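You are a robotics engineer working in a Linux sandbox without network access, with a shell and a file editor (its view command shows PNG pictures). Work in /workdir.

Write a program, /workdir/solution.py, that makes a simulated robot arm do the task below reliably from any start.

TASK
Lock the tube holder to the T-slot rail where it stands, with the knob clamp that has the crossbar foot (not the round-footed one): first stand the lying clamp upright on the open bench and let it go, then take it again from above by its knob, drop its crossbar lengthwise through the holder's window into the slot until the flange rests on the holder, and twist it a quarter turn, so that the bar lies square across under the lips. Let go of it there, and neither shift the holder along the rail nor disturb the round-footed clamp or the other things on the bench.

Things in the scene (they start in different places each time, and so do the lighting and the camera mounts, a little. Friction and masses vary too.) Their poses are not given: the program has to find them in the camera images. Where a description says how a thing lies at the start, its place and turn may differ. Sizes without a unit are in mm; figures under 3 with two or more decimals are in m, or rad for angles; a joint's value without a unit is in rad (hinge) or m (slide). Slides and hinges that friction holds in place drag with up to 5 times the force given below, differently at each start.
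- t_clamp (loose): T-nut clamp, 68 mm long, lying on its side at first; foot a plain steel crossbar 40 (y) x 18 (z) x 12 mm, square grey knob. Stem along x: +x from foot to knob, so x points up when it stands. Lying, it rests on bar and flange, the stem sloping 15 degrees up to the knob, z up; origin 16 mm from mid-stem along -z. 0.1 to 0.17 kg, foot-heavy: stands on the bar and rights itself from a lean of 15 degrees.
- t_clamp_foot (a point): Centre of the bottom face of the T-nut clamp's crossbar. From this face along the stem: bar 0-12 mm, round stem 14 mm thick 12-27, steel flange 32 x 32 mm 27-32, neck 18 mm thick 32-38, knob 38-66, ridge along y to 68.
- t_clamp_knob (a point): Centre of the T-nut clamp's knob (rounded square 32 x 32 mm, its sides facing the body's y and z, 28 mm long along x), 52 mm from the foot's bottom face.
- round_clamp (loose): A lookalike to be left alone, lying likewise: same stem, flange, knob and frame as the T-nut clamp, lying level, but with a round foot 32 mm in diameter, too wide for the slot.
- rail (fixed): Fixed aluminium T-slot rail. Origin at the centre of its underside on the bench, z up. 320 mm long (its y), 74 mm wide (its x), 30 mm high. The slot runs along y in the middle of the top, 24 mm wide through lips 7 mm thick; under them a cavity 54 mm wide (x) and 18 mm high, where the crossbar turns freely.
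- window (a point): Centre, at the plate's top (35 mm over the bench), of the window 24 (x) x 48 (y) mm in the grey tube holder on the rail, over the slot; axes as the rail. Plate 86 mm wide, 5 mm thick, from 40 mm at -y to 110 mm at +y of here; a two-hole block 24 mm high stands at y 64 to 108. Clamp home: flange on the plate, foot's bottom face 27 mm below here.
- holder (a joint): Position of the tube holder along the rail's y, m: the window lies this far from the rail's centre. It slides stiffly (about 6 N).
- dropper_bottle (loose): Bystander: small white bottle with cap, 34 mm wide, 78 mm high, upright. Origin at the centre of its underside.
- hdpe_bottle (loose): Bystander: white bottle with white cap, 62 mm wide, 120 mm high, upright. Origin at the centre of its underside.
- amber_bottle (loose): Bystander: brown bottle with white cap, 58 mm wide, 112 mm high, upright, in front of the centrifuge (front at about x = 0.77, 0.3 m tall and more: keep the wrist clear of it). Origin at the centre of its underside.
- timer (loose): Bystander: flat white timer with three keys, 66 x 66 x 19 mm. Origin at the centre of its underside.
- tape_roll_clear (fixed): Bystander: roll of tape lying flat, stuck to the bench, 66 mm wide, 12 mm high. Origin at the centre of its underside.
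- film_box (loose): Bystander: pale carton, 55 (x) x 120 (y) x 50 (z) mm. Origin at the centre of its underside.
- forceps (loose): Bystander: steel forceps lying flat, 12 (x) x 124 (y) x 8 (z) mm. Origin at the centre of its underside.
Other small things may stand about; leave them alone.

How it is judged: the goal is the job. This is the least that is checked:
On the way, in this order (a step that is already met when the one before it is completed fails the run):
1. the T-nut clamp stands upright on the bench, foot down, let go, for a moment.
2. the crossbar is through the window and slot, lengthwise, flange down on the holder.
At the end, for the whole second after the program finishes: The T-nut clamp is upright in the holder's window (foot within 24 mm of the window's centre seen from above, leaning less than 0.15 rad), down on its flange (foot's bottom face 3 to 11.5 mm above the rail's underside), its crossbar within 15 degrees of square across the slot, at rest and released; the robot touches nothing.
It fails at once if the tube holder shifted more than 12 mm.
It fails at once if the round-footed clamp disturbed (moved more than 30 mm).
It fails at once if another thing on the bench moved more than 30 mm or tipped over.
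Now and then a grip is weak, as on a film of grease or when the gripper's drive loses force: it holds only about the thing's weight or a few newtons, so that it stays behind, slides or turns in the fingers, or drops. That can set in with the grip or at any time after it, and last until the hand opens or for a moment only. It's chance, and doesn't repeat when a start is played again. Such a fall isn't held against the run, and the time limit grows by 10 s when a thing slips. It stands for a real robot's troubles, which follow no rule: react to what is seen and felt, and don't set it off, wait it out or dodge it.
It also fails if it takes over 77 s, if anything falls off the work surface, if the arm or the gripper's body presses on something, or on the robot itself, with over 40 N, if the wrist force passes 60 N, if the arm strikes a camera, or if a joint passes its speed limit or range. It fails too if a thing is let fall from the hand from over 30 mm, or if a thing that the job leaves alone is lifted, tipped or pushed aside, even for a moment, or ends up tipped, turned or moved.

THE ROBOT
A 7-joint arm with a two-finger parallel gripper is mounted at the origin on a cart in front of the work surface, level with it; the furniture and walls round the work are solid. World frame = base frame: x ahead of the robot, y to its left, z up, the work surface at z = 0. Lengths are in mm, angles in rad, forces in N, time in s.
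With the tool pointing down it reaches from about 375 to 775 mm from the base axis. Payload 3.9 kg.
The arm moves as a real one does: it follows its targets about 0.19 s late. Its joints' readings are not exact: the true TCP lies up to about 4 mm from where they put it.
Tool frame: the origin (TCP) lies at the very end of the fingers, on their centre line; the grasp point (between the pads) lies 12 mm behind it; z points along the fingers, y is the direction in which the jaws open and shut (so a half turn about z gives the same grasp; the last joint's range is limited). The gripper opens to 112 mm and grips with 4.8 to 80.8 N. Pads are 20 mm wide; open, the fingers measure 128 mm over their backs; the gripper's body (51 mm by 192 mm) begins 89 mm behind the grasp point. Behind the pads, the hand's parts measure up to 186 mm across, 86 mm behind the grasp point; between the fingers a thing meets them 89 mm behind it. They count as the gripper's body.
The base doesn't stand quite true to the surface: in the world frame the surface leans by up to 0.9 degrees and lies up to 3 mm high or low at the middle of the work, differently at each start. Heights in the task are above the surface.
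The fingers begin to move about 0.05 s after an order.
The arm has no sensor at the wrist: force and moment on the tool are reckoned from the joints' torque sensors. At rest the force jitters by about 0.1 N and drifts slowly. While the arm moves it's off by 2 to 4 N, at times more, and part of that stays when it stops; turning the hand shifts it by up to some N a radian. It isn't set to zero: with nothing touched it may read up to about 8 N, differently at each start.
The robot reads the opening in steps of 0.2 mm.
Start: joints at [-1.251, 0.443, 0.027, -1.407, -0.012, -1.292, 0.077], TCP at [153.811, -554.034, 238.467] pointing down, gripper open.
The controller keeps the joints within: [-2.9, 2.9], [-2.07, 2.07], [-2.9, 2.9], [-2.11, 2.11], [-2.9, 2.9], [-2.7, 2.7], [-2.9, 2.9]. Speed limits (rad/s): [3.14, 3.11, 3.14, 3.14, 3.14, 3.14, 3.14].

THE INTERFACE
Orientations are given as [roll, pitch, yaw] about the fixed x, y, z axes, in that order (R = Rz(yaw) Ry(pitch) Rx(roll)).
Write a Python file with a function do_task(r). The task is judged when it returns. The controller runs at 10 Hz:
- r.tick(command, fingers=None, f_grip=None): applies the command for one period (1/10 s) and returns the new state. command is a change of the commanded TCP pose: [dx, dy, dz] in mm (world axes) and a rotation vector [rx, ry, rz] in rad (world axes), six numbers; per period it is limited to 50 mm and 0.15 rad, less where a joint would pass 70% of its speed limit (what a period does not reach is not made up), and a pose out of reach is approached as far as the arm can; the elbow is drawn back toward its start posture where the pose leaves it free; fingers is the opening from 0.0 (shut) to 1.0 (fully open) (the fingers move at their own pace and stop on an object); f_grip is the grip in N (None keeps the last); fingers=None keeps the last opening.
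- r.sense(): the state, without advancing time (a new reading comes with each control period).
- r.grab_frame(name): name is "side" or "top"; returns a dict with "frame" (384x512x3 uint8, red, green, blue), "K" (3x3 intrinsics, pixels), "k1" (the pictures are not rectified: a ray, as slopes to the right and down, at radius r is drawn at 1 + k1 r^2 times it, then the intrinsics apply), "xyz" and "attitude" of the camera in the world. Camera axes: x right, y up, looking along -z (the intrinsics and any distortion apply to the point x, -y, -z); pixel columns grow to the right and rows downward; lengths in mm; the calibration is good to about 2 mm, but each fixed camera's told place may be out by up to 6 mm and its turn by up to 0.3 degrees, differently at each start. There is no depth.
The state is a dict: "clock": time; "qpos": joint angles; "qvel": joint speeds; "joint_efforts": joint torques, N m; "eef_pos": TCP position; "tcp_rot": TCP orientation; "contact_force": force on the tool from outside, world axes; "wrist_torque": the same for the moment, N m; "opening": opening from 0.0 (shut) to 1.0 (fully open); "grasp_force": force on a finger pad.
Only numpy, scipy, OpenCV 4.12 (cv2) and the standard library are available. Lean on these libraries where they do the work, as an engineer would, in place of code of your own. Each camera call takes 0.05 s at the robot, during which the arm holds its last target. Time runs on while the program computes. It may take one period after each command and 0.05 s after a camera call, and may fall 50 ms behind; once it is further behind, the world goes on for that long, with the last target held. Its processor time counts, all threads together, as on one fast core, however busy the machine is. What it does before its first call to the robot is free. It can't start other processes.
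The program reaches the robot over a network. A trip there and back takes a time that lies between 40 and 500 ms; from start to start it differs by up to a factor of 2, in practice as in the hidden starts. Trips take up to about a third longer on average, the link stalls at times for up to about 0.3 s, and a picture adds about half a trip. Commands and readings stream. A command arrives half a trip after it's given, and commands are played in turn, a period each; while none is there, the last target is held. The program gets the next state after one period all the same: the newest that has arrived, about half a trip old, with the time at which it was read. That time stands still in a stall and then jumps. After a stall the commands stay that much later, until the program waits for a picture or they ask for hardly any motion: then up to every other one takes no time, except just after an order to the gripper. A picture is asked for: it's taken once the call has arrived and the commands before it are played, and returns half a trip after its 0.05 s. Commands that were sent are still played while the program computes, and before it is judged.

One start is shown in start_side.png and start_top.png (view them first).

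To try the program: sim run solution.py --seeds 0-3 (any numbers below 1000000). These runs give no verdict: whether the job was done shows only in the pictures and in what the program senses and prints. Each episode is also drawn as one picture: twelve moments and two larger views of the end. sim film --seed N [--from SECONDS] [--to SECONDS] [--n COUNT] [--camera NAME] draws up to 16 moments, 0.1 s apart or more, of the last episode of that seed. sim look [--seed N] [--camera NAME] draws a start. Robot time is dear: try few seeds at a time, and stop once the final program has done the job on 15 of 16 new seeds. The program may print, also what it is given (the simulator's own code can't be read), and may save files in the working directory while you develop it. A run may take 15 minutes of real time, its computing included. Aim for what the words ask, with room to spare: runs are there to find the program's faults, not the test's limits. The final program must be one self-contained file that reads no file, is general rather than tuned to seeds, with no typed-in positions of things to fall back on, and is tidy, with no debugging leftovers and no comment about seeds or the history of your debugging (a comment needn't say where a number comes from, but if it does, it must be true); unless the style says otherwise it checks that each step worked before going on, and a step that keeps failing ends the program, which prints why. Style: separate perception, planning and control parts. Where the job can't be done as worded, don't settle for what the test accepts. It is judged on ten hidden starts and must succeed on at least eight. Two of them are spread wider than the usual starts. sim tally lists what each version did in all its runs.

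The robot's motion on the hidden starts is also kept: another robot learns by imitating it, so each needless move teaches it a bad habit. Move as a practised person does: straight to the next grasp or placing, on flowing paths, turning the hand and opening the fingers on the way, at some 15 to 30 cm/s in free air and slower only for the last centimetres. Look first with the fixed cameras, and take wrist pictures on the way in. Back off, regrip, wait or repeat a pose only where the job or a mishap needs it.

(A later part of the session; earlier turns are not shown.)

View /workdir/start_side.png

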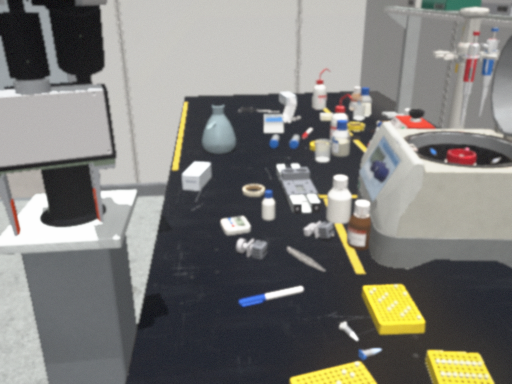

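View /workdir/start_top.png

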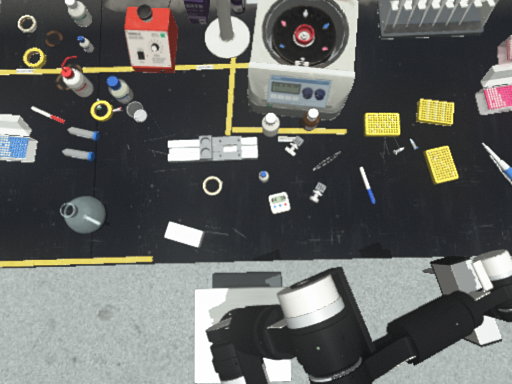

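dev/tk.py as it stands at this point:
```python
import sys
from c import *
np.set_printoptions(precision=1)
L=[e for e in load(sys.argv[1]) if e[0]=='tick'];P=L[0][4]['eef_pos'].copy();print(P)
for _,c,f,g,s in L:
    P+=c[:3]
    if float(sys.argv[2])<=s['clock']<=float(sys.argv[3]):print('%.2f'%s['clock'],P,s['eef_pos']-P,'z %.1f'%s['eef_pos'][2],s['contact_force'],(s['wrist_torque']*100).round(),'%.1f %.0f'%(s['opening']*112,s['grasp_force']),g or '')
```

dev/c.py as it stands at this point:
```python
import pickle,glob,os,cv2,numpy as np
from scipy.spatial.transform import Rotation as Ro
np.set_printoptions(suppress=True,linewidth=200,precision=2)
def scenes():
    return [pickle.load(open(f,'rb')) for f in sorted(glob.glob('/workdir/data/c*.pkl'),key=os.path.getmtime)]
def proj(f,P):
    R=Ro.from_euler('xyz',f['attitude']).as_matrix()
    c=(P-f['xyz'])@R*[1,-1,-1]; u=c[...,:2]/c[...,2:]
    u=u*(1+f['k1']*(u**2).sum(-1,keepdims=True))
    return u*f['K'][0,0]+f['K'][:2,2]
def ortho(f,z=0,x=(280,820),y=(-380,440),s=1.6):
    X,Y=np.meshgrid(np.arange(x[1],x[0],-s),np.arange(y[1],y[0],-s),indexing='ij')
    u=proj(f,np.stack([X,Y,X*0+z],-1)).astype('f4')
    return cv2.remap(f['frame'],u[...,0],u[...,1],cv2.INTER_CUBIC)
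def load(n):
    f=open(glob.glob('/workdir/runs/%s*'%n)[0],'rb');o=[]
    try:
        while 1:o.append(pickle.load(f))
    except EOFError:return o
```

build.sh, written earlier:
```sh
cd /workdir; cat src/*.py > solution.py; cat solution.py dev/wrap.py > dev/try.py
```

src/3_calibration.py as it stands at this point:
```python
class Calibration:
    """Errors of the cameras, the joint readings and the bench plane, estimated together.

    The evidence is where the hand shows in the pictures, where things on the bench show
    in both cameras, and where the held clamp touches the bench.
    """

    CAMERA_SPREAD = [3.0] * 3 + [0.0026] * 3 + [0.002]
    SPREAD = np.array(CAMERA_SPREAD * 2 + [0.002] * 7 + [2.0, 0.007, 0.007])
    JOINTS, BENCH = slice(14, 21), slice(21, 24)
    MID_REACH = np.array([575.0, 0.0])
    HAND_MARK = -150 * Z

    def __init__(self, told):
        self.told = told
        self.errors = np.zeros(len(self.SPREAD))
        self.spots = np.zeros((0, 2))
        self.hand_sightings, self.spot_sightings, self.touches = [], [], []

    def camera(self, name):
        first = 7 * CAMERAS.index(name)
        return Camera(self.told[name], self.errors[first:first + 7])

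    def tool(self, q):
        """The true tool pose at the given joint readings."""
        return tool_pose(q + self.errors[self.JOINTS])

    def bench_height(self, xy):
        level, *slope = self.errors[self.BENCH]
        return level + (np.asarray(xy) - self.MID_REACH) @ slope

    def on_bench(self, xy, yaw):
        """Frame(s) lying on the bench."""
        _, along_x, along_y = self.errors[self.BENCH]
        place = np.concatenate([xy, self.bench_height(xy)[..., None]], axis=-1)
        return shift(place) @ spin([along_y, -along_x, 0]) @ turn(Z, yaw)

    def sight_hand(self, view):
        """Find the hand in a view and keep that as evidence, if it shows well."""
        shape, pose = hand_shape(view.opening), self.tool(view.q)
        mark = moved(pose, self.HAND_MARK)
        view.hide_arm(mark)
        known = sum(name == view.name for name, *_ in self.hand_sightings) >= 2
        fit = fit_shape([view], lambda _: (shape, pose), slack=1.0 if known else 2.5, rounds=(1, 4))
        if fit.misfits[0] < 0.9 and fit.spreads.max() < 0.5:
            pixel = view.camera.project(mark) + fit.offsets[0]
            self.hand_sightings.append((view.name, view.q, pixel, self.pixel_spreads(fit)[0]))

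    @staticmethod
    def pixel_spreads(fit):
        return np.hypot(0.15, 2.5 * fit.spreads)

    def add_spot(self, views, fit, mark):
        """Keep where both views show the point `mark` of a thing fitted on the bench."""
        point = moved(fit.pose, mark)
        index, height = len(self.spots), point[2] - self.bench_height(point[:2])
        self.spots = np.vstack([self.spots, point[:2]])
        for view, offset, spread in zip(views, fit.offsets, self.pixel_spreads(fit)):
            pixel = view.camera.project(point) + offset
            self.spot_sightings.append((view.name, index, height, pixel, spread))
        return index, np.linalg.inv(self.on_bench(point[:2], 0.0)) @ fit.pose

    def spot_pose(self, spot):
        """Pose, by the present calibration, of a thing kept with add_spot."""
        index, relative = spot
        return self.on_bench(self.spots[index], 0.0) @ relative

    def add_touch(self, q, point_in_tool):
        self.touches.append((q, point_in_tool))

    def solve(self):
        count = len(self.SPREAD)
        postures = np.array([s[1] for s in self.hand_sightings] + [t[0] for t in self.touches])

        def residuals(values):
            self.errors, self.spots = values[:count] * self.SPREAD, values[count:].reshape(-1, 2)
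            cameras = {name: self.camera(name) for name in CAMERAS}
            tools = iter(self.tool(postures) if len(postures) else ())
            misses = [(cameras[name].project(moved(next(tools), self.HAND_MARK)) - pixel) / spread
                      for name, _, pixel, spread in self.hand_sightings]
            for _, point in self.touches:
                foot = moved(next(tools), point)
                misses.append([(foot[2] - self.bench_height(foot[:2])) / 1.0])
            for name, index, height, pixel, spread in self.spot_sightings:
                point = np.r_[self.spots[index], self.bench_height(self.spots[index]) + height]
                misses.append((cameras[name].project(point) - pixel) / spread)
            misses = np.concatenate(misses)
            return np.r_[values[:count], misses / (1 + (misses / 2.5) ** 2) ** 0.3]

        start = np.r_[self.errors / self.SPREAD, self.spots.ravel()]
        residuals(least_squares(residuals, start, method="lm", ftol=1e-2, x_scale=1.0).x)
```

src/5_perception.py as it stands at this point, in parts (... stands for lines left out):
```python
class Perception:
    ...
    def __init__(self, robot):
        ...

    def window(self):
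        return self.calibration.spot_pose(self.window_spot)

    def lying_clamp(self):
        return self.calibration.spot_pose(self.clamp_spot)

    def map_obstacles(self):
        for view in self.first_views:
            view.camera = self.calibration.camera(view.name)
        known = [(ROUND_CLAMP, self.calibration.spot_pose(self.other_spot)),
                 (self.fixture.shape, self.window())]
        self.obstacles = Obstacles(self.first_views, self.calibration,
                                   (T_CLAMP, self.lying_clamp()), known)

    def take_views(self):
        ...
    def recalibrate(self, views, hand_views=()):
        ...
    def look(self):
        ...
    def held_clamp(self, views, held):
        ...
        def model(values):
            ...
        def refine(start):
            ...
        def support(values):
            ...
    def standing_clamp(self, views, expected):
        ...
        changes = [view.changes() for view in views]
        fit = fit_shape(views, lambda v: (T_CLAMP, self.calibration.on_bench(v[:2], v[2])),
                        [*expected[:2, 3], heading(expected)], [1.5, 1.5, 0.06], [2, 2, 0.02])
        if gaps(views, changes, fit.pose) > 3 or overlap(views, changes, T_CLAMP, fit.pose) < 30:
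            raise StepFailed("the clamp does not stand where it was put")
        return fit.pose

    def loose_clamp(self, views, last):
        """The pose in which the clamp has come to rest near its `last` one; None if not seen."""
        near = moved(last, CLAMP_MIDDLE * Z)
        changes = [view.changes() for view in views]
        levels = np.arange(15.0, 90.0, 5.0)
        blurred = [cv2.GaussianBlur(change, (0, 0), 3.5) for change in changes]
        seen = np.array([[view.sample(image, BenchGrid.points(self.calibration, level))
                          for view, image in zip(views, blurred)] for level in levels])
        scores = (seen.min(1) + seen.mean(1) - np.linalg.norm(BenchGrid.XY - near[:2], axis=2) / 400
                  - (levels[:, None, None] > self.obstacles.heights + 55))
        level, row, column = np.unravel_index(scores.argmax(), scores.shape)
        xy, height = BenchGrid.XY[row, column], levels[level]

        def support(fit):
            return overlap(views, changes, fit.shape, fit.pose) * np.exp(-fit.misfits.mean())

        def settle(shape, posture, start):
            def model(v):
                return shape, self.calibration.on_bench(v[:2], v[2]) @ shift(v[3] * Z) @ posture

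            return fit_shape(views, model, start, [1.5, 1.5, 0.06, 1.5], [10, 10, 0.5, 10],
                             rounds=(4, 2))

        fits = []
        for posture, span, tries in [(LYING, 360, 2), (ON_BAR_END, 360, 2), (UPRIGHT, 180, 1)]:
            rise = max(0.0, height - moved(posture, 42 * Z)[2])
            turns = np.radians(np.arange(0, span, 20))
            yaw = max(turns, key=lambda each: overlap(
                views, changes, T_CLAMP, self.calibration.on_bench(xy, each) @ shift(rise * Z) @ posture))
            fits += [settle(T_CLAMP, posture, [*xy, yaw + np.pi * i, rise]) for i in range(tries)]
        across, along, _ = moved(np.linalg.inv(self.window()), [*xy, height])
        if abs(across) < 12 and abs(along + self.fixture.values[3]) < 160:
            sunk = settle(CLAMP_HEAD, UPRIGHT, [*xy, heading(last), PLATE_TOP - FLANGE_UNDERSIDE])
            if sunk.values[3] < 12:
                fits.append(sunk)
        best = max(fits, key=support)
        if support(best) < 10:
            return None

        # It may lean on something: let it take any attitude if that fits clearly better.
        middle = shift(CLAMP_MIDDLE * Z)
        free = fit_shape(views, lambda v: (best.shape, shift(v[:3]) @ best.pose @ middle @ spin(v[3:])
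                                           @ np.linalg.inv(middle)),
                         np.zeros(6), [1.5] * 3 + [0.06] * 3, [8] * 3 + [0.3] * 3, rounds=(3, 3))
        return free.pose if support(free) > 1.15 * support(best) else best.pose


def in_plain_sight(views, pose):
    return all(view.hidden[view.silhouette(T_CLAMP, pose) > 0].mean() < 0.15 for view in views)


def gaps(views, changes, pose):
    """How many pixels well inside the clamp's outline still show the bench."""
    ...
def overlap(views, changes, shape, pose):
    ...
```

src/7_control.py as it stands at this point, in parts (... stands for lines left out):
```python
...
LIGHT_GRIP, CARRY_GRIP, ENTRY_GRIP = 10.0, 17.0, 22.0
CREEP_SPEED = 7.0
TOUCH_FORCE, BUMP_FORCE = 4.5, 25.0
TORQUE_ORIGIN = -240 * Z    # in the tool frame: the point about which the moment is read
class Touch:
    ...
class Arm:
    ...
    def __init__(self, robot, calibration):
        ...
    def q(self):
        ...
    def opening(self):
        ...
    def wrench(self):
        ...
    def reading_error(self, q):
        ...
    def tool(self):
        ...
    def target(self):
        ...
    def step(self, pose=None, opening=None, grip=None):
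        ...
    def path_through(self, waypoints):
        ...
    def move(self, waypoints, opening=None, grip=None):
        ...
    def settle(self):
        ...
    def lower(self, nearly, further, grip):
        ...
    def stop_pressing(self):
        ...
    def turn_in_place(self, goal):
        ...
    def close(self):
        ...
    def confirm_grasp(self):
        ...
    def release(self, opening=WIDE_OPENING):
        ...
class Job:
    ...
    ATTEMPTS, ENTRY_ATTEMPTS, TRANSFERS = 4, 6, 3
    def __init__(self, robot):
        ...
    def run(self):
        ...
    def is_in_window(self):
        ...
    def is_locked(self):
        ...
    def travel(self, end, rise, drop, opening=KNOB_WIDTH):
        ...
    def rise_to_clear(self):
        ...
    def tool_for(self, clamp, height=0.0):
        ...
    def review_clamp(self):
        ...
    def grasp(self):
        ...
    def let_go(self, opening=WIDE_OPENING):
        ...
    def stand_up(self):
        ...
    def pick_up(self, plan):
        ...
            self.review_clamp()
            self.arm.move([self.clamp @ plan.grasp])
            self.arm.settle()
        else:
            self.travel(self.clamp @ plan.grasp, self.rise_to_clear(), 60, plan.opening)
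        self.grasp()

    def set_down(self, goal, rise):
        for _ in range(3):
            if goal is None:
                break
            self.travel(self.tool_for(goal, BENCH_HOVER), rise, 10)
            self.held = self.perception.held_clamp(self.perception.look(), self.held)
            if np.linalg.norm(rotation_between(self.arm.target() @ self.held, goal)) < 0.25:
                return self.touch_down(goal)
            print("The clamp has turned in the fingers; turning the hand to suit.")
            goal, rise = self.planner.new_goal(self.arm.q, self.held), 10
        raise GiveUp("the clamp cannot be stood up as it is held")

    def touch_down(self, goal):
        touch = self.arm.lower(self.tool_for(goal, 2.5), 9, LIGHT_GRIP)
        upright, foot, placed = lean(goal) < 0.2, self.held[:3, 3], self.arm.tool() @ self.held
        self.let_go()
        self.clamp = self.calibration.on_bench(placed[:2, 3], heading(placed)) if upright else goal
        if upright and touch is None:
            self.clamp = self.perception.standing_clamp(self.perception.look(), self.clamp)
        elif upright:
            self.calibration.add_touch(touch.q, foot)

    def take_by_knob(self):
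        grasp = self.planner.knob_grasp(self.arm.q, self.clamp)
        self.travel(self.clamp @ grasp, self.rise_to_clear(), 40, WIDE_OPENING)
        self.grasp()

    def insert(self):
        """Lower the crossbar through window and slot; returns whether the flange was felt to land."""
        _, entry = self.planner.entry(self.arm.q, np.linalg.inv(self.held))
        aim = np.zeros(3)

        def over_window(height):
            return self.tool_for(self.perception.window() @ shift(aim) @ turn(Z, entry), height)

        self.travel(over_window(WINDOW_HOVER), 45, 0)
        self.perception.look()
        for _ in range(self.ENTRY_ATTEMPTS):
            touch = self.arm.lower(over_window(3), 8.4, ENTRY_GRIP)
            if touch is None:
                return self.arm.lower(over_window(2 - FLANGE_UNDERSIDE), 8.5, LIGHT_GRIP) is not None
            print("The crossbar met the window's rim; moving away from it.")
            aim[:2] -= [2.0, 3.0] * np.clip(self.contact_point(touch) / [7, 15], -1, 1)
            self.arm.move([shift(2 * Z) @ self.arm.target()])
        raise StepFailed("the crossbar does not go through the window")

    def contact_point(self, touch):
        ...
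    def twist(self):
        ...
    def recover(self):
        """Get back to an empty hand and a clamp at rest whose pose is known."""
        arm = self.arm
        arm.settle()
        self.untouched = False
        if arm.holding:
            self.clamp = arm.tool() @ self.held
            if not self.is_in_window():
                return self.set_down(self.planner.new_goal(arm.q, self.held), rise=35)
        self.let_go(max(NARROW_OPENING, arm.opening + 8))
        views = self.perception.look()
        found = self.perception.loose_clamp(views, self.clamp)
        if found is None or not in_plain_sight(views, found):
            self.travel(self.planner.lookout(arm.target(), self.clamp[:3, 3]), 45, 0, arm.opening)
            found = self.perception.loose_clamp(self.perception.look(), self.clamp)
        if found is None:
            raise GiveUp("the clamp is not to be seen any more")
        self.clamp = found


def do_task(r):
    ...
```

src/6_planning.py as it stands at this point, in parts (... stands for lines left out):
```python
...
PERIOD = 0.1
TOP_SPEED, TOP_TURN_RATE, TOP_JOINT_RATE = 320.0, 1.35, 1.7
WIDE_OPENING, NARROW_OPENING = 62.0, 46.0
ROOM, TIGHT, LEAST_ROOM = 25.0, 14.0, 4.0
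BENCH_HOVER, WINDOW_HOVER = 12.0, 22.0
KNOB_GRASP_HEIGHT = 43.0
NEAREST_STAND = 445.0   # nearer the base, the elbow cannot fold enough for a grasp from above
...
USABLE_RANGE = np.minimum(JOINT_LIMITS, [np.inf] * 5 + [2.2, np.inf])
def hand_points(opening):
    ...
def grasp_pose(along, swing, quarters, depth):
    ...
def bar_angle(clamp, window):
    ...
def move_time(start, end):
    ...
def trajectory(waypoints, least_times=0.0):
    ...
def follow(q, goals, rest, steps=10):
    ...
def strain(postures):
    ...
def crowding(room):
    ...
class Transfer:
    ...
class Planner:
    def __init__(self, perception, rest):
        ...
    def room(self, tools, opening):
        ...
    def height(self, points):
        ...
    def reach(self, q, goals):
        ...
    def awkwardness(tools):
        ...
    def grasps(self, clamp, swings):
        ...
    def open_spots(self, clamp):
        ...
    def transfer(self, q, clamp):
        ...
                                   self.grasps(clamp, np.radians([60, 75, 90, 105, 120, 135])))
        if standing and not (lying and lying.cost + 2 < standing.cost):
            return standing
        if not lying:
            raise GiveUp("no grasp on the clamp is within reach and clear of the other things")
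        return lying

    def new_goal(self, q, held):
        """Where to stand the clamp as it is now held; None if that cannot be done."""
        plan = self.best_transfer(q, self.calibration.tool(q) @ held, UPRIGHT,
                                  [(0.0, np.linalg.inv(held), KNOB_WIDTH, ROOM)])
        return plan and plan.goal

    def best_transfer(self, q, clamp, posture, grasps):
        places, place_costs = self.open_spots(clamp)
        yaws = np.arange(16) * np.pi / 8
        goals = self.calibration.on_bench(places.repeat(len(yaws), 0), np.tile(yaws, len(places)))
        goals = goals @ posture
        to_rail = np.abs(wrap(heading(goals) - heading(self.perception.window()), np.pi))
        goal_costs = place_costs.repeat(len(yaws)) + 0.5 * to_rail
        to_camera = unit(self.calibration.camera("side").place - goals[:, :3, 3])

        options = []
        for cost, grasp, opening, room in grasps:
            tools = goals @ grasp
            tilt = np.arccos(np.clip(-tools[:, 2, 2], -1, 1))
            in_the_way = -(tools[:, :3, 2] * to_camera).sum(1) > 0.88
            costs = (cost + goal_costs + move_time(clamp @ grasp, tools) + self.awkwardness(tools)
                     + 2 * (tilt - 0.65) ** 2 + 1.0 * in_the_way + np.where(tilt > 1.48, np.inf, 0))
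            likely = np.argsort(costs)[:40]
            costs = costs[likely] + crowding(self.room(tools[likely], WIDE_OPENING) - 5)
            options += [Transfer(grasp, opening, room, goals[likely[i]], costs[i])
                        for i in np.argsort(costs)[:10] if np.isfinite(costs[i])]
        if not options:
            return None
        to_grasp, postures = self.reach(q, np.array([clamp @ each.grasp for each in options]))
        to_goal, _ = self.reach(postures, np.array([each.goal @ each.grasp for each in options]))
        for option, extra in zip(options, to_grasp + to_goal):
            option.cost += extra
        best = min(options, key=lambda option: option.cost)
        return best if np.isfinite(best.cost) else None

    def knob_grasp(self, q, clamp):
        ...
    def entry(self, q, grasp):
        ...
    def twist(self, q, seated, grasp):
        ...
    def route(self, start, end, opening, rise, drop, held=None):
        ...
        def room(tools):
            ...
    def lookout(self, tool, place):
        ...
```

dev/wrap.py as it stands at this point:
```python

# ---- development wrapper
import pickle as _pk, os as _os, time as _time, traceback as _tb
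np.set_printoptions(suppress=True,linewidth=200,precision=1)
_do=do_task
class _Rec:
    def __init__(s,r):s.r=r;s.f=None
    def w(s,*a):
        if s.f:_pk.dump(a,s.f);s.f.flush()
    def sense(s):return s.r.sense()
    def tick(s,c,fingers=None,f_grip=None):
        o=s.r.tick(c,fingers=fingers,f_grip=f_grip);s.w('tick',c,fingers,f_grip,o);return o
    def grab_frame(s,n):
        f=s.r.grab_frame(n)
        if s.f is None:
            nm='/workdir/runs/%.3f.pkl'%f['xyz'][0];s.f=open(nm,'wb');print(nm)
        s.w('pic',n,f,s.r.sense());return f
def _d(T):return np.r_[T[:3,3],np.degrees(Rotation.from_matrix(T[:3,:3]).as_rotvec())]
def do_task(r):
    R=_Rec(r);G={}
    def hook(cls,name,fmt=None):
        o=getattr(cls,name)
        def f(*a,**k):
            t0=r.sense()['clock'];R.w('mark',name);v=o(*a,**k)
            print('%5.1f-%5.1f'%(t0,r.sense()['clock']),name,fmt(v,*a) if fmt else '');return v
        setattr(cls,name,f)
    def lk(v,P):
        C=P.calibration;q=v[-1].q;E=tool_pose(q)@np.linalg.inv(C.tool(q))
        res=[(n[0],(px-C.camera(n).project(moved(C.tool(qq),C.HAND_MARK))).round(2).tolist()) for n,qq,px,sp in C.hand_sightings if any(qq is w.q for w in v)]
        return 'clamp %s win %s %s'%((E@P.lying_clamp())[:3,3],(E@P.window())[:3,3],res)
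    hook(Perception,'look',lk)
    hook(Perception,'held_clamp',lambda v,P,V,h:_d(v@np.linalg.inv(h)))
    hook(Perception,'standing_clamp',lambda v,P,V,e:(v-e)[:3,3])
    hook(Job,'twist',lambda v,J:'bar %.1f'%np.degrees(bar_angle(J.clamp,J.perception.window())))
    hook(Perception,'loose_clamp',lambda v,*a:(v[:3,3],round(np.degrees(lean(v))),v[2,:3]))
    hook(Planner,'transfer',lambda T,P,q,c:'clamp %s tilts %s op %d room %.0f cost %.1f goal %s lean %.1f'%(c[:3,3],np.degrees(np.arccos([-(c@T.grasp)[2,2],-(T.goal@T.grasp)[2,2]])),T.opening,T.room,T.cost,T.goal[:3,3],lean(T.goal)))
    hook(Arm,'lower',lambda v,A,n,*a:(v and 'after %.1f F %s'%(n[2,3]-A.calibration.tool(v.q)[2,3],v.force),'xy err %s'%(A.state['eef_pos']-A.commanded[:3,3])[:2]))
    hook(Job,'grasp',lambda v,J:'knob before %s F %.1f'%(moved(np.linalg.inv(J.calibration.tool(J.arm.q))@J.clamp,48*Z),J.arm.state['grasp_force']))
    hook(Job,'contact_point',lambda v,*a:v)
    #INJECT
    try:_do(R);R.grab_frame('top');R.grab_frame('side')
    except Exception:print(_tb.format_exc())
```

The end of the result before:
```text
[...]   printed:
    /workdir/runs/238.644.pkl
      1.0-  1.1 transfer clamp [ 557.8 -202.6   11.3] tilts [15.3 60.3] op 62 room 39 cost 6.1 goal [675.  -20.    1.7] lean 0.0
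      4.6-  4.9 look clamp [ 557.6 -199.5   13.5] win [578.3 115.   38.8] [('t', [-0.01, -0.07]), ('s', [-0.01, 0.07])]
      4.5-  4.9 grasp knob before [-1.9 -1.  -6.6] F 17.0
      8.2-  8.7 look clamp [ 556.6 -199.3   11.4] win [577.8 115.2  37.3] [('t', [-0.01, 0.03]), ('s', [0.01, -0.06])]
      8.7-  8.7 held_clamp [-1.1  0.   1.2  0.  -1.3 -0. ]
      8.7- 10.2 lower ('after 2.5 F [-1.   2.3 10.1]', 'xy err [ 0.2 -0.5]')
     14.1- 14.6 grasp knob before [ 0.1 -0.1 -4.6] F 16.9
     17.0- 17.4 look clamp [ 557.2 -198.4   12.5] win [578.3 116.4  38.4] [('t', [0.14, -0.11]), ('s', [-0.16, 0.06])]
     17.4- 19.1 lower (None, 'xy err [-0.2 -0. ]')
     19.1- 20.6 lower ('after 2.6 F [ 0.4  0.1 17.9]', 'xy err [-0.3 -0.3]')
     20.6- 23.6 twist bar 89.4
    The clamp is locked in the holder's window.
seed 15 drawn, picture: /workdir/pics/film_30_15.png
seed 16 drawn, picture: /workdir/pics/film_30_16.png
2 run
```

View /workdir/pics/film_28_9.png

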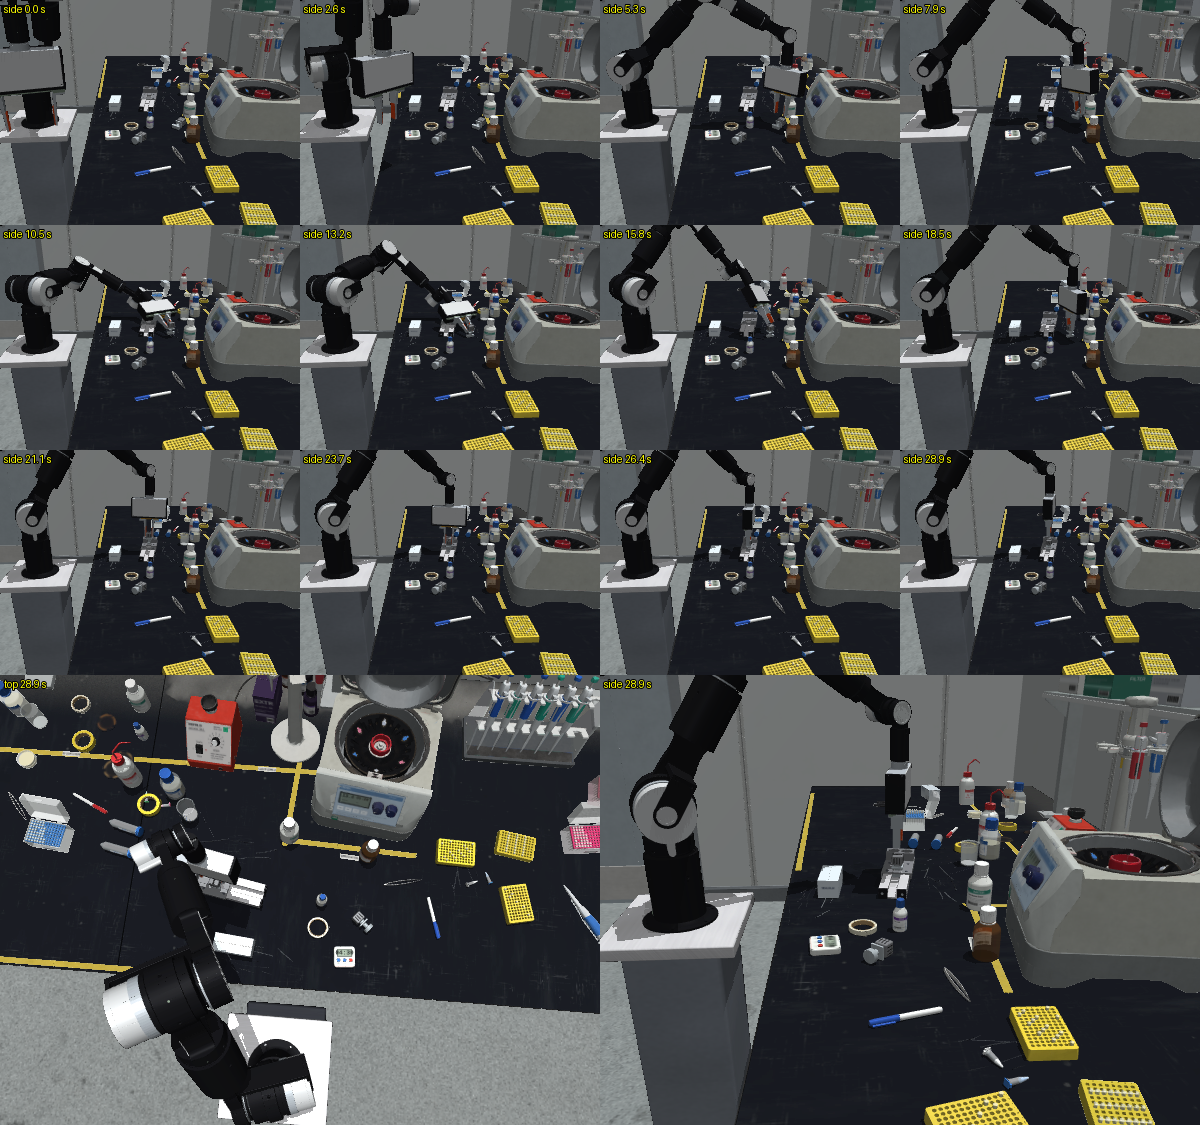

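```bash
cd /workdir; cat > dev/inj.py <<'E'
import sys
s=open('/workdir/dev/try.py').read()
k=sys.argv[1];a=sys.argv[2]
code={
'aim':f"""
    oi=Job.insert
    def ins(J):
        ow=J.perception.window;J.perception.window=lambda:ow()@shift([{a},0])
        try:return oi(J)
        finally:J.perception.window=ow
    Job.insert=ins""",
'turn':f"""
    op=Job.pick_up
    def pu(J,p):
        op(J,p);J.held=shift(-6*Z)@turn(Y,np.radians({a}))@shift(6*Z)@J.held
    Job.pick_up=pu""",
'drop':f"""
    name,n={a}
    om=getattr(Job,name);ot=R.tick
    def m(J,*x,**k):G.setdefault('n',n);return om(J,*x,**k)
    setattr(Job,name,m)
    def tk(c,fingers=None,f_grip=None):
        if 'n' in G:
            G['n']-=1
            if G['n']==0:fingers=34/112
            if G['n']==-3:fingers=0
        return ot(c,fingers,f_grip)
    R.tick=tk"""}[k]
open('/workdir/dev/fault.py','w').write(s.replace('    #INJECT',code))
E
f(){ python3 dev/inj.py "$1" "$2"; echo "== $1 $2"; sim run dev/fault.py --seeds $3 | grep -vE " look |drawn|^1 run"; }
f aim 4.5,0 4; f aim 0,6 9; f turn 35 0; f drop "'set_down',7" 1;  f drop "'insert',24" 2
```

```text
== aim 4.5,0
seed 4: ran (24.02 s, 1.14 s of it while the program computed)
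  peaks (forces smoothed over 0.04 s; joint_speed as a share of its limit): {'wrist_N': 16.66, 'joint_speed': 0.49}
  printed:
    /workdir/runs/275.533.pkl
      1.1-  1.1 transfer clamp [576.8 -60.2   9.8] tilts [45.4 30.1] op 62 room 38 cost 5.1 goal [585.  -50.    1.2] lean 0.0
      5.1-  5.7 grasp knob before [-0.1 -0.7 -9.8] F 17.0
      8.7-  8.7 held_clamp [ 0.5  0.   2.5 -0.  -1.6 -0. ]
      8.7- 10.1 lower ('after 1.9 F [-1.1  0.4  9. ]', 'xy err [ 0.5 -1.5]')
     13.3- 13.7 grasp knob before [-0.1 -0.3 -4.3] F 16.8
     16.4- 18.2 lower (None, 'xy err [-0.9 -0. ]')
     18.2- 19.6 lower ('after 0.6 F [0.9 0.4 7.3]', 'xy err [1.1 0.2]')
     19.6- 22.4 twist bar 89.4
    The clamp is locked in the holder's window.
== aim 0,6
seed 9: ran (30.22 s, 1.12 s of it while the program computed)
  peaks (forces smoothed over 0.04 s; joint_speed as a share of its limit): {'wrist_N': 19.6, 'joint_speed': 0.46}
  printed:
    /workdir/runs/249.543.pkl
      1.0-  1.1 transfer clamp [ 634.4 -122.     9.1] tilts [ 5.8 69.8] op 46 room 10 cost 16.5 goal [645.   85.    0.4] lean 0.0
      6.2-  6.6 grasp knob before [10.5  1.1 -5.8] F 16.8
     11.0- 11.0 held_clamp [-0.5  0.   0.5  0.   0.3 -0. ]
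     11.0- 12.8 lower ('after 4.8 F [-0.8  0.6  8.2]', 'xy err [-0.  -0.6]')
     17.5- 18.0 grasp knob before [ 0.  -0.  -4.5] F 16.9
     20.4- 21.5 lower ('after -0.6 F [-0.5  0.9 17.3]', 'xy err [ 0.3 -0.8]')
    The crossbar met the window's rim; moving away from it.
     21.5- 21.5 contact_point [6.9 6.1]
     21.8- 22.7 lower ('after -0.6 F [ 0.4 -0.8 12.4]', 'xy err [0.7 0.1]')
    The crossbar met the window's rim; moving away from it.
     22.7- 22.7 contact_point [-23.6  33.7]
     23.0- 24.6 lower (None, 'xy err [-0. -0.]')
     24.6- 25.6 lower ('after -2.1 F [-3.3  1.2 18.2]', 'xy err [0.7 0.8]')
     25.6- 28.6 twist bar 89.3
    The clamp is locked in the holder's window.
== turn 35
seed 0: stopped at 7.45 s: the arm or the gripper's body pressed on something with over 40 N (gripper body/arm wrist3 on round_clamp_c2) (7.45 s, 1.07 s of it while the program computed)
  peaks (forces smoothed over 0.04 s; joint_speed as a share of its limit): {'wrist_N': 39.93, 'joint_speed': 0.38}
  printed:
    /workdir/runs/261.973.pkl
      1.1-  1.2 transfer clamp [ 536.9 -119.9    8.9] tilts [ 2.  77.5] op 62 room 25 cost 8.4 goal [555.  -65.    0.7] lean 0.0
      4.9-  5.3 grasp knob before [-0.7 -1.1 -7.7] F 16.8
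== drop 'set_down',7
seed 1: ran (32.17 s, 1.93 s of it while the program computed)
  peaks (forces smoothed over 0.04 s; joint_speed as a share of its limit): {'wrist_N': 18.55, 'joint_speed': 0.42}
  printed:
    /workdir/runs/278.269.pkl
      1.1-  1.1 transfer clamp [ 521.5 -244.9    6.9] tilts [ 1.8 77.1] op 62 room 25 cost 6.2 goal [ 495.  -200.    -1.5] lean 0.0
      4.2-  4.7 grasp knob before [ 2.4  0.4 -7.3] F 16.9
    Checking again: the clamp slipped out of the fingers.
      7.3-  7.6 loose_clamp (array([ 519.9, -230.5,    8.8]), 77, array([-1. , -0. ,  0.2]))
      9.9- 10.2 loose_clamp (array([ 519.1, -230.7,    8.3]), 75, array([-1. , -0. ,  0.3]))
     10.2- 10.2 transfer clamp [ 519.1 -230.7    8.3] tilts [ 7.8 83.1] op 62 room 26 cost 6.3 goal [ 450.  -185.    -0.5] lean 0.0
     12.3- 12.7 grasp knob before [-0.8 -2.1 -5.4] F 16.6
     15.8- 15.8 held_clamp [ 2.4 -0.  -0.5 -0.  -0.6  0. ]
     15.8- 17.2 lower ('after 3.0 F [ 0.7 -0.8  7.4]', 'xy err [0.2 0.3]')
     20.5- 20.9 grasp knob before [ 1.1 -0.2 -5. ] F 16.7
     23.8- 25.6 lower (None, 'xy err [-0.1  0.1]')
     25.6- 27.3 lower ('after 3.6 F [-0.8 -1.9 11.3]', 'xy err [0.3 0.3]')
     27.3- 30.5 twist bar 89.9
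    The clamp is locked in the holder's window.
== drop 'insert',24
seed 2: ran (19.53 s, 1.55 s of it while the program computed)
  peaks (forces smoothed over 0.04 s; joint_speed as a share of its limit): {'wrist_N': 23.35, 'joint_speed': 0.35}
  printed:
    /workdir/runs/244.010.pkl
      1.2-  1.3 transfer clamp [ 555.5 -261.6    6.8] tilts [ 5.7 69.3] op 62 room 40 cost 6.1 goal [465.   10.    0.7] lean 0.0
      4.2-  4.7 grasp knob before [ 1.5  1.3 -6.8] F 16.9
      7.9-  7.9 held_clamp [ 1.6  0.   1.3  0.   1.9 -0. ]
      7.9-  9.4 lower ('after 3.0 F [ 1.  -0.3  6.9]', 'xy err [-0.2 -0.5]')
     12.7- 13.2 grasp knob before [ 0.3 -0.6 -5.9] F 16.8
    Checking again: the clamp slipped out of the fingers.
     17.6- 17.9 loose_clamp (array([650.3,  87.4,  27.7]), 94, array([ 0. ,  1. , -0.1]))
    Stopped: no grasp on the clamp is within reach and clear of the other things.
```

```bash
cd /workdir; sim film --seed 2 --from 15 --to 18 --n 8; python3 dev/tk.py 249.543 20.9 23;python3 dev/tk.py 275.533 17.2 19; cp runs/244.010.pkl runs/d2.pkl; cp runs/278.269.pkl runs/d1.pkl; python3 - <<'E'
import sys;sys.path.insert(0,'dev')
from c import *
L=[e for e in load('d2') if e[0]=='pic'];T=[]
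for e in L[:2]+L[-2:]:
    f=e[2];u=proj(f,np.array([660,100,40.]));T.append(cv2.resize(cv2.getRectSubPix(f['frame'],(70,70),(round(u[0])+.5,round(u[1])+.5)),None,fx=6,fy=6,interpolation=cv2.INTER_CUBIC))
cv2.imwrite('pics/a.png',np.hstack(T)[...,::-1])
E
```

View /workdir/pics/a.png

```text
picture: /workdir/pics/part_0_2.png
[ 153.9 -554.   238.1]
21.03 [546.8 244.6  80.6] [2.2 1.2 6.1] z 86.8 [-4.7  1.2 -2.3] [  3. -28. -37.] 32.0 10 
21.14 [546.8 244.6  79.9] [1.2 0.7 3.2] z 83.1 [-5.7  1.8 -4.2] [  7. -38. -46.] 32.0 22 22.0
21.23 [546.8 244.6  79.2] [0.7 0.4 2.7] z 81.9 [-5.9  1.7  0.2] [  8. -36. -49.] 32.0 22 
21.33 [546.8 244.6  78.5] [0.6 0.2 3.2] z 81.7 [-6.   2.2  6.8] [ 27. -34. -50.] 32.0 22 
21.43 [546.8 244.6  82.1] [ 0.5  0.  -0.6] z 81.6 [-6.   2.5 14.4] [ 39. -35. -52.] 32.0 22 
21.54 [546.8 244.6  81.9] [ 0.3 -0.8 -0.7] z 81.2 [-4.5  2.5 11.1] [ 21. -87. -61.] 32.0 22 
21.64 [546.8 244.6  82.6] [ 0.  -0.5 -1.2] z 81.4 [-4.2  3.1  1.4] [ 15. -87. -60.] 32.0 22 
21.73 [546.8 244.6  83.6] [-0.2 -0.4 -2.1] z 81.5 [-5.7  2.5  0.6] [ -6. -59. -61.] 32.0 22 
21.83 [546.8 244.6  83.9] [-0.4 -0.2 -2.3] z 81.6 [-5.7  3.4 -3.9] [  5. -54. -61.] 32.0 22 
21.94 [546.2 244.4  83.1] [-0.4  0.3 -1. ] z 82.1 [-6.2  3.6 -4.9] [  9. -48. -63.] 32.0 10 10.0
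22.04 [545.2 244.   81.6] [1.  0.7 1.4] z 82.9 [-5.6  3.2 -4.4] [  7. -44. -57.] 32.0 10 
22.14 [544.6 243.8  80.6] [1.4 0.7 2.6] z 83.2 [-5.5  3.3 -4.5] [  5. -42. -57.] 32.0 10 
22.23 [544.6 243.8  80.6] [0.9 0.3 2.5] z 83.1 [-5.5  3.6 -3.8] [  4. -43. -59.] 32.0 10 
22.34 [544.6 243.8  79.9] [0.4 0.  2.5] z 82.4 [-5.9  2.6 -4.5] [  8. -43. -53.] 32.0 22 22.0
22.44 [544.6 243.8  79.2] [0.8 0.4 2.7] z 81.9 [-5.2  3.1 -4.2] [  8. -42. -52.] 32.0 22 
22.54 [544.6 243.8  78.5] [0.8 0.3 3. ] z 81.5 [-5.4  2.5  1.3] [  5. -23. -48.] 32.0 22 
22.63 [544.6 243.8  81.9] [ 0.8  0.2 -0.5] z 81.4 [-6.3  2.1  6.6] [ 11.  -3. -46.] 32.0 22 
22.74 [544.6 243.8  81.7] [ 0.7  0.1 -0.5] z 81.2 [-5.2  2.4  8.3] [ 28. -31. -46.] 32.0 22 
22.84 [544.6 243.8  82.4] [ 0.5  0.  -1.1] z 81.3 [-2.9  2.9  5.8] [ 48. -93. -47.] 32.0 22 
22.94 [544.6 243.8  83.4] [ 0.  -0.1 -2.1] z 81.3 [-4.2  2.9  3.8] [ 41. -82. -51.] 32.0 22 
[ 153.8 -553.7  237.8]
17.24 [613.1 253.8  82.9] [ 0.7 -0.   2.9] z 85.8 [ 2.6  1.  -1.3] [ 16. -38.  16.] 32.0 22 
17.34 [613.1 253.8  82.2] [ 0.2 -0.2  2.5] z 84.7 [ 2.3  1.9 -1.2] [ 29. -37.  16.] 32.0 22 
17.45 [613.1 253.8  81.5] [-0.5 -0.6  2. ] z 83.5 [ 3.6  2.1 -1.1] [ 31. -54.  24.] 32.0 22 
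17.54 [613.1 253.8  80.8] [-1.  -0.8  1.6] z 82.4 [ 3.7  2.5 -0.3] [ 40. -62.  27.] 32.0 22 
17.65 [613.1 253.8  80.1] [-1.4 -0.8  1.5] z 81.5 [ 3.9  2.8 -1.4] [ 43. -60.  28.] 32.0 22 
17.75 [613.1 253.8  79.4] [-1.2 -0.7  1.5] z 80.8 [ 3.5  2.7 -1.4] [ 49. -44.  28.] 32.0 22 
17.84 [613.1 253.8  78.7] [-1.1 -0.5  1.7] z 80.3 [ 2.6  3.1 -0.8] [ 50. -23.  25.] 32.0 22 
17.95 [613.1 253.8  78. ] [-1.1 -0.3  1.8] z 79.7 [ 1.8  3.4 -0.7] [57.  1. 25.] 32.0 22 
18.04 [613.1 253.8  77.3] [-1.  -0.2  1.9] z 79.2 [ 1.1  2.8 -0.5] [50. 19. 21.] 32.0 22 
18.14 [613.1 253.8  76.6] [-0.9 -0.1  2. ] z 78.5 [ 0.7  2.9 -0.2] [55. 32. 22.] 32.0 22 
18.25 [613.1 253.8  75.9] [-0.9 -0.   2. ] z 77.8 [-0.1  2.5 -0.3] [53. 53. 20.] 32.0 22 
18.35 [613.2 253.8  73.8] [-0.8 -0.   3.3] z 77.2 [ 0.2  2.  -0.6] [50. 54. 35.] 32.2 10 10.0
18.44 [613.2 253.8  69. ] [-0.8 -0.   7.3] z 76.4 [-0.4  2.1 -0. ] [52. 69. 34.] 32.2 10 
18.55 [613.2 253.8  63.3] [-0.8  0.1 11.1] z 74.4 [-2.6  1.7  0.1] [ 46. 112.  28.] 32.2 10 
18.65 [613.2 253.9  58.4] [-0.3  0.6 12.7] z 71.1 [-4.8  2.1  0.1] [ 57. 157.  25.] 32.2 10 
18.75 [613.2 253.9  56.2] [ 0.7  1.3 10.9] z 67.0 [-5.6  3.3  0.6] [ 69. 169.  22.] 32.4 10 
18.85 [613.2 253.9  56.2] [1.3 1.7 6.8] z 63.0 [-5.2  3.9 -0.6] [ 85. 165.  23.] 32.7 10 
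18.95 [613.2 253.9  55.5] [1.3 1.7 4.6] z 60.1 [-4.3  3.1  0.2] [ 68. 146.  23.] 32.7 10 10.0
```

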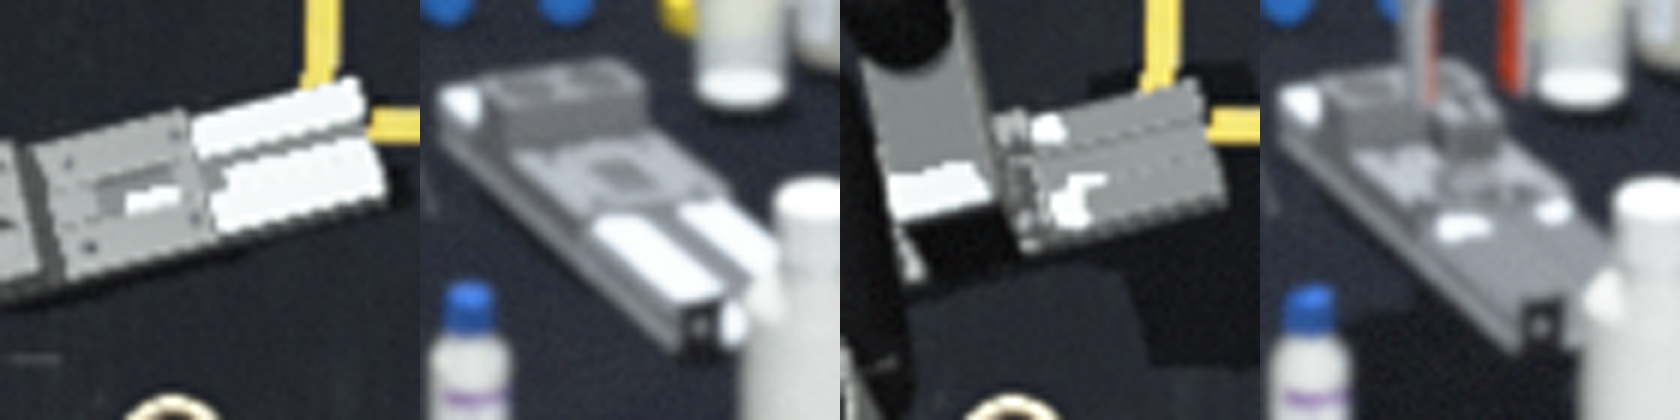

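```bash
cd /workdir; python3 - <<'E'
def edit(p,*pairs):
    s=open(p).read()
    for pr in pairs:
        if len(pr)==2:
            assert pr[0] in s,pr[0];s=s.replace(*pr)
        else:
            a=s.index(pr[0]);b=s.index(pr[1],a) if pr[1] else len(s);s=s[:a]+pr[2]+s[b:]
    open(p,'w').write(s)
open('dev/ed.py','w').write('''def edit(p,*pairs):
    s=open(p).read()
    for pr in pairs:
        if len(pr)==2:
            assert pr[0] in s,pr[0];s=s.replace(*pr)
        else:
            a=s.index(pr[0]);b=s.index(pr[1],a) if pr[1] else len(s);s=s[:a]+pr[2]+s[b:]
    open(p,'w').write(s)
''')
edit('src/3_calibration.py',
('''    The evidence is where the hand shows in the pictures, where things on the bench show
    in both cameras, and where the held clamp touches the bench.''','''    The evidence is where the hand shows in the pictures, and where things on the bench
    show in both cameras.'''),
("self.hand_sightings, self.spot_sightings, self.touches = [], [], []","self.hand_sightings, self.spot_sightings = [], []"),
("    def add_touch","    def solve",""),
("np.array([s[1] for s in self.hand_sightings] + [t[0] for t in self.touches])","np.array([q for _, q, _, _ in self.hand_sightings])"),
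("            for _, point in self.touches","            for name, index",""))
edit('src/5_perception.py',
("    def loose_clamp","        levels = np",'''    def loose_clamp(self, earlier, views, last):
        """The pose in which the clamp has come to rest, somewhere near its `last` one.

        What has changed must show in the `earlier` views too, taken with the arm elsewhere,
        which tells the clamp from the arm's shadows.
        """
        near = moved(last, CLAMP_MIDDLE * Z)
        changes = [np.minimum(view.changes(), np.where(before.changes() < -0.6, 0, 1).astype(np.float32))
                   for before, view in zip(earlier, views)]
'''),
("blurred = [cv2.GaussianBlur(change, (0, 0), 3.5) for change in changes]","blobs = [cv2.GaussianBlur(change, (0, 0), 3.5)\n                 - cv2.GaussianBlur(np.maximum(change, 0), (0, 0), 12) for change in changes]"),
("zip(views, blurred)","zip(views, blobs)"),
('''        def support(fit):
''','''        def support(fit):
            knob = moved(fit.pose, KNOB_CENTRE * Z)
            if self.over_rail(knob, 34) and knob[2] < self.window()[2, 3]:
                return 0.0
'''),
("        across, along, _ = moved","            sunk =","        if self.over_rail([*xy, height], 14):\n"),
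("            return None\n",'            raise GiveUp("the clamp is not to be seen any more")\n'),
("def in_plain_sight","def gaps",""),
("    def map_obstacles",'''    def over_rail(self, point, half_width):
        across, along, _ = moved(np.linalg.inv(self.window()), point)
        return abs(across) < half_width and abs(along + self.fixture.values[3]) < 160

    def map_obstacles'''))
edit('src/6_planning.py',
("    def new_goal",'''    def is_free(self, q, tool):
        """Whether the hand can go to the pose, and open there."""
        lowest = self.height(moved(tool, hand_points(WIDE_OPENING))).min()
        return (lowest > 2 and self.room(tool, WIDE_OPENING) > 8
                and np.isfinite(self.reach(q, tool[None])[0][0]))

    def new_goal'''),
('''"""Where to stand the clamp as it is now held; None if that cannot be done."""
''',"    def best_transfer",'''"""Where to stand the clamp as it is now held or, failing that, where to lay it."""
        for posture in (UPRIGHT, LYING, LYING @ turn(Z, np.pi)):
            plan = self.best_transfer(q, self.calibration.tool(q) @ held, posture,
                                      [(0.0, np.linalg.inv(held), KNOB_WIDTH, ROOM)])
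            if plan:
                return plan.goal
        raise GiveUp("the clamp cannot be put down as it is held")

'''),
("crowding(self.room(tools[likely], WIDE_OPENING) - 5)","crowding(self.room(tools[likely], WIDE_OPENING) - 10)"))
open('src/6_planning.py','a').write('''class WindowSearch:
    """Odds on how far the window lies, across and along the rail, from where it was seen."""

    OFFSETS = 0.5 * np.dstack(np.mgrid[-24:25, -24:25])
    PLAY, BAR_CORNER = np.array([3.0, 4.0]), np.array([9.0, 20.0])

    def __init__(self):
        self.odds = (1 + ((self.OFFSETS / [3.0, 4.5]) ** 2).sum(2)) ** -3
        self.aim = np.zeros(2)

    def missed(self, contact):
        """Choose a new aim, after the bar met the rim at about `contact` from its centre."""
        error = self.aim - self.OFFSETS
        overhang = np.sign(error) * (np.abs(error) > self.PLAY)
        surprise = (((contact - overhang * self.BAR_CORNER) / 16) ** 2).sum(2)
        self.odds *= overhang.any(2) * (1 + surprise / 4) ** -3
        chances = ndimage.uniform_filter(self.odds, (7, 9))
        self.aim = self.OFFSETS.reshape(-1, 2)[chances.argmax()]


''')
edit('src/7_control.py',
("    def set_down","    def take_by_knob",'''    def set_down(self, goal, rise):
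        """Carry the clamp to the goal, see how it now sits in the fingers, and put it down."""
        arm, seen = self.arm, False
        for _ in range(4):
            if goal is None or not self.planner.is_free(arm.q, self.tool_for(goal)):
                goal = self.planner.new_goal(arm.q, self.held)
            elif seen and np.linalg.norm(rotation_between(arm.target() @ self.held, goal)) < 0.2:
                return self.touch_down(goal)
            self.travel(self.tool_for(goal, BENCH_HOVER), 10 if seen else rise, 10)
            self.held, seen = self.perception.held_clamp(self.perception.look(), self.held), True
        raise GiveUp("the clamp keeps turning in the fingers")

    def touch_down(self, goal):
        touch = self.arm.lower(self.tool_for(goal, 2.5), 9.5, LIGHT_GRIP)
        placed = self.arm.tool() @ self.held
        self.let_go()
        self.clamp = goal
        if lean(goal) < 0.2:
            self.clamp = self.calibration.on_bench(placed[:2, 3], heading(placed))
            if touch is None:
                self.clamp = self.perception.standing_clamp(self.perception.look(), self.clamp)

'''),
("aim = np.zeros(3)","search = WindowSearch()"),
("            return self.tool_for(self.perception.window() @ shift(aim) @ turn(Z, entry), height)","            aim = self.perception.window() @ shift([*search.aim, 0])\n            return self.tool_for(aim @ turn(Z, entry), height)"),
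("aim[:2] -= [2.0, 3.0] * np.clip(self.contact_point(touch) / [7, 15], -1, 1)","search.missed(self.contact_point(touch))"),
("shift(2 * Z) @ self.arm.target()","shift(4 * Z) @ self.arm.target()"),
("self.set_down(self.planner.new_goal(arm.q, self.held), rise=35)","self.set_down(None, rise=35)"),
("        views = self.perception.look()\n        found","\n\ndef do_task",'''        earlier = self.perception.look()
        self.travel(self.planner.lookout(arm.target(), self.clamp[:3, 3]), 45, 0, arm.opening)
        self.clamp = self.perception.loose_clamp(earlier, self.perception.look(), self.clamp)
'''))
edit('dev/wrap.py',("(v[:3,3],round","(moved(np.linalg.inv(a[0].window()),v[:3,3]),v[:3,3],round"))
E
sh dev/build.sh
cat > dev/f.sh <<'E'
f(){ python3 dev/inj.py "$1" "$2"; echo "== $1 $2"; sim run dev/fault.py --seeds $3 > dev/out.txt; grep -vE " look |^1 run|runs/" dev/out.txt; cp $(grep -o '/workdir/runs/.*' dev/out.txt) runs/f$3.pkl; }
E
. dev/f.sh; f drop "'insert',24" 2; f drop "'insert',17" 3; f drop "'insert',21" 5; f turn -30 4
```

```text
== drop 'insert',24
seed 2: stopped at 32.70 s: the force at the wrist passed 60 N (32.7 s, 1.92 s of it while the program computed)
  peaks (forces smoothed over 0.04 s; joint_speed as a share of its limit): {'wrist_N': 61.18, 'joint_speed': 0.38}
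  printed:
      1.2-  1.2 transfer clamp [ 555.5 -261.6    6.8] tilts [ 5.7 69.3] op 62 room 40 cost 6.1 goal [465.   10.    0.7] lean 0.0
      4.2-  4.6 grasp knob before [ 1.5  1.3 -6.9] F 16.8
      7.9-  7.9 held_clamp [ 1.8 -0.   1.5 -0.   1.9 -0. ]
      7.9-  9.4 lower ('after 3.3 F [1.4 0.2 8.6]', 'xy err [-0.1 -0.6]')
     12.8- 13.2 grasp knob before [ 0.3 -0.6 -5.9] F 16.9
    Checking again: the clamp slipped out of the fingers.
     20.5- 20.8 loose_clamp (array([ -5.4, -10.6, -24.5]), array([664.8, 126.9,  13.4]), 1, array([-0., -0.,  1.]))
     23.2- 23.6 grasp knob before [-0.4 -0.8 -7.7] F 16.6
    Checking again: the clamp slipped out of the fingers.
     30.3- 30.6 loose_clamp (array([-12.7,   2.3, -23.2]), array([654.8, 137.8,  14.6]), 1, array([-0.,  0.,  1.]))
seed 2 drawn, picture: /workdir/pics/film_36_2.png
== drop 'insert',17
seed 3: ran (45.43 s, 2.02 s of it while the program computed)
  peaks (forces smoothed over 0.04 s; joint_speed as a share of its limit): {'wrist_N': 20.12, 'joint_speed': 0.51}
  printed:
      1.0-  1.1 transfer clamp [ 575.9 -146.9    8.3] tilts [55.6 20. ] op 46 room 18 cost 7.6 goal [ 585.  -140.    -0.3] lean 0.0
      6.2-  6.7 grasp knob before [-1.9 -0.   4.9] F 16.9
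      9.5-  9.5 held_clamp [-1.1 -0.   1.  -0.  -1.7  0. ]
      9.5- 11.1 lower ('after 4.6 F [-0.4 -0.1  9.3]', 'xy err [-0.1 -1.5]')
     13.9- 14.4 grasp knob before [-0.8 -0.1 -6.4] F 17.0
    Checking again: the clamp slipped out of the fingers.
     20.6- 20.9 loose_clamp (array([ -6.6, -22.3,  17.2]), array([629.7,  20. ,  52.7]), 94, array([-0. ,  1. , -0.1]))
     20.9- 20.9 transfer clamp [629.7  20.   52.7] tilts [33.8 59.8] op 62 room 10 cost 13.9 goal [525.  145.    0.4] lean 0.0
     23.9- 24.3 grasp knob before [0.9 0.3 0.3] F 16.5
     28.7- 28.8 held_clamp [-8.3  0.  -6.6 -0.  50.8  0. ]
     30.9- 31.1 held_clamp [-4.2  0.   1.2  0.   2.8 -0. ]
     31.1- 33.0 lower ('after 6.8 F [-2.4 -1.3 13.9]', 'xy err [-0.1 -1.1]')
     34.7- 35.1 grasp knob before [-0.1 -0.1 -4.2] F 1.2
     37.6- 39.3 lower (None, 'xy err [ 0.  -0.4]')
     39.3- 40.7 lower ('after 1.3 F [-3.7  0.4 11.7]', 'xy err [ 0.5 -0.5]')
     40.7- 43.8 twist bar 89.6
    The clamp is locked in the holder's window.
seed 3 drawn, picture: /workdir/pics/film_37_3.png
== drop 'insert',21
seed 5: ran (42.47 s, 1.92 s of it while the program computed)
  peaks (forces smoothed over 0.04 s; joint_speed as a share of its limit): {'wrist_N': 18.25, 'joint_speed': 0.44}
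  printed:
      1.2-  1.3 transfer clamp [ 610.1 -326.3    4.9] tilts [15.2 60.6] op 62 room 40 cost 6.6 goal [ 510. -215.   -2.] lean 0.0
      4.4-  4.8 grasp knob before [ 2.8 -0.7 -7.3] F 16.9
      8.3-  8.3 held_clamp [-1.   0.   0.9 -0.   0.9  0. ]
      8.3-  9.7 lower ('after 2.0 F [-1.2 -1.4 10. ]', 'xy err [0.5 0.5]')
     12.8- 13.2 grasp knob before [ 1.6 -1.  -5.5] F 16.9
    Checking again: the clamp slipped out of the fingers.
     19.8- 20.1 loose_clamp (array([  3.8, -77.7, -35.4]), array([534.8, 107.1,   2.4]), 1, array([-0.,  0.,  1.]))
     22.4- 22.8 grasp knob before [ 1.5 -0.4 -4.6] F 16.9
     24.5- 26.3 lower (None, 'xy err [-0.1 -0. ]')
     26.3- 28.2 lower (None, 'xy err [-0.1  0. ]')
     28.2- 31.2 twist bar 89.5
    Checking again: the flange was not felt to come down on the holder.
     34.3- 34.6 loose_clamp (array([  0.4,   2.6, -28.9]), array([544.8, 187.1,   9.8]), 1, array([ 0., -0.,  1.]))
     36.8- 37.2 grasp knob before [ 0.5  0.6 -6.9] F 16.5
     37.2- 40.7 twist bar -89.8
    The clamp is locked in the holder's window.
seed 5 drawn, picture: /workdir/pics/film_38_5.png
== turn -30
seed 4: ran (27.49 s, 1.36 s of it while the program computed)
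  peaks (forces smoothed over 0.04 s; joint_speed as a share of its limit): {'wrist_N': 18.94, 'joint_speed': 0.44}
  printed:
      1.1-  1.2 transfer clamp [576.8 -60.2   9.8] tilts [55.4 20. ] op 62 room 29 cost 5.1 goal [585.  -50.    1.2] lean 0.0
      5.2-  5.8 grasp knob before [-0.9  0.2 -9.7] F 17.0
     10.1- 10.2 held_clamp [ 3.3  0.   0.2  0.  30.4 -0. ]
     12.4- 12.4 held_clamp [-0.4  0.   1.1  0.  -2.2 -0. ]
     12.4- 13.7 lower ('after 2.2 F [-0.8  1.3 10.5]', 'xy err [ 0.5 -1.2]')
     16.5- 17.0 grasp knob before [-0.9 -0.1 -6.5] F 16.9
     19.6- 21.4 lower (None, 'xy err [ 0.1 -0.3]')
     21.4- 22.9 lower ('after 2.4 F [-0.8 -0.3  8.7]', 'xy err [ 0.5 -0.4]')
     22.9- 25.9 twist bar 89.5
    The clamp is locked in the holder's window.
seed 4 drawn, picture: /workdir/pics/film_39_4.png
```

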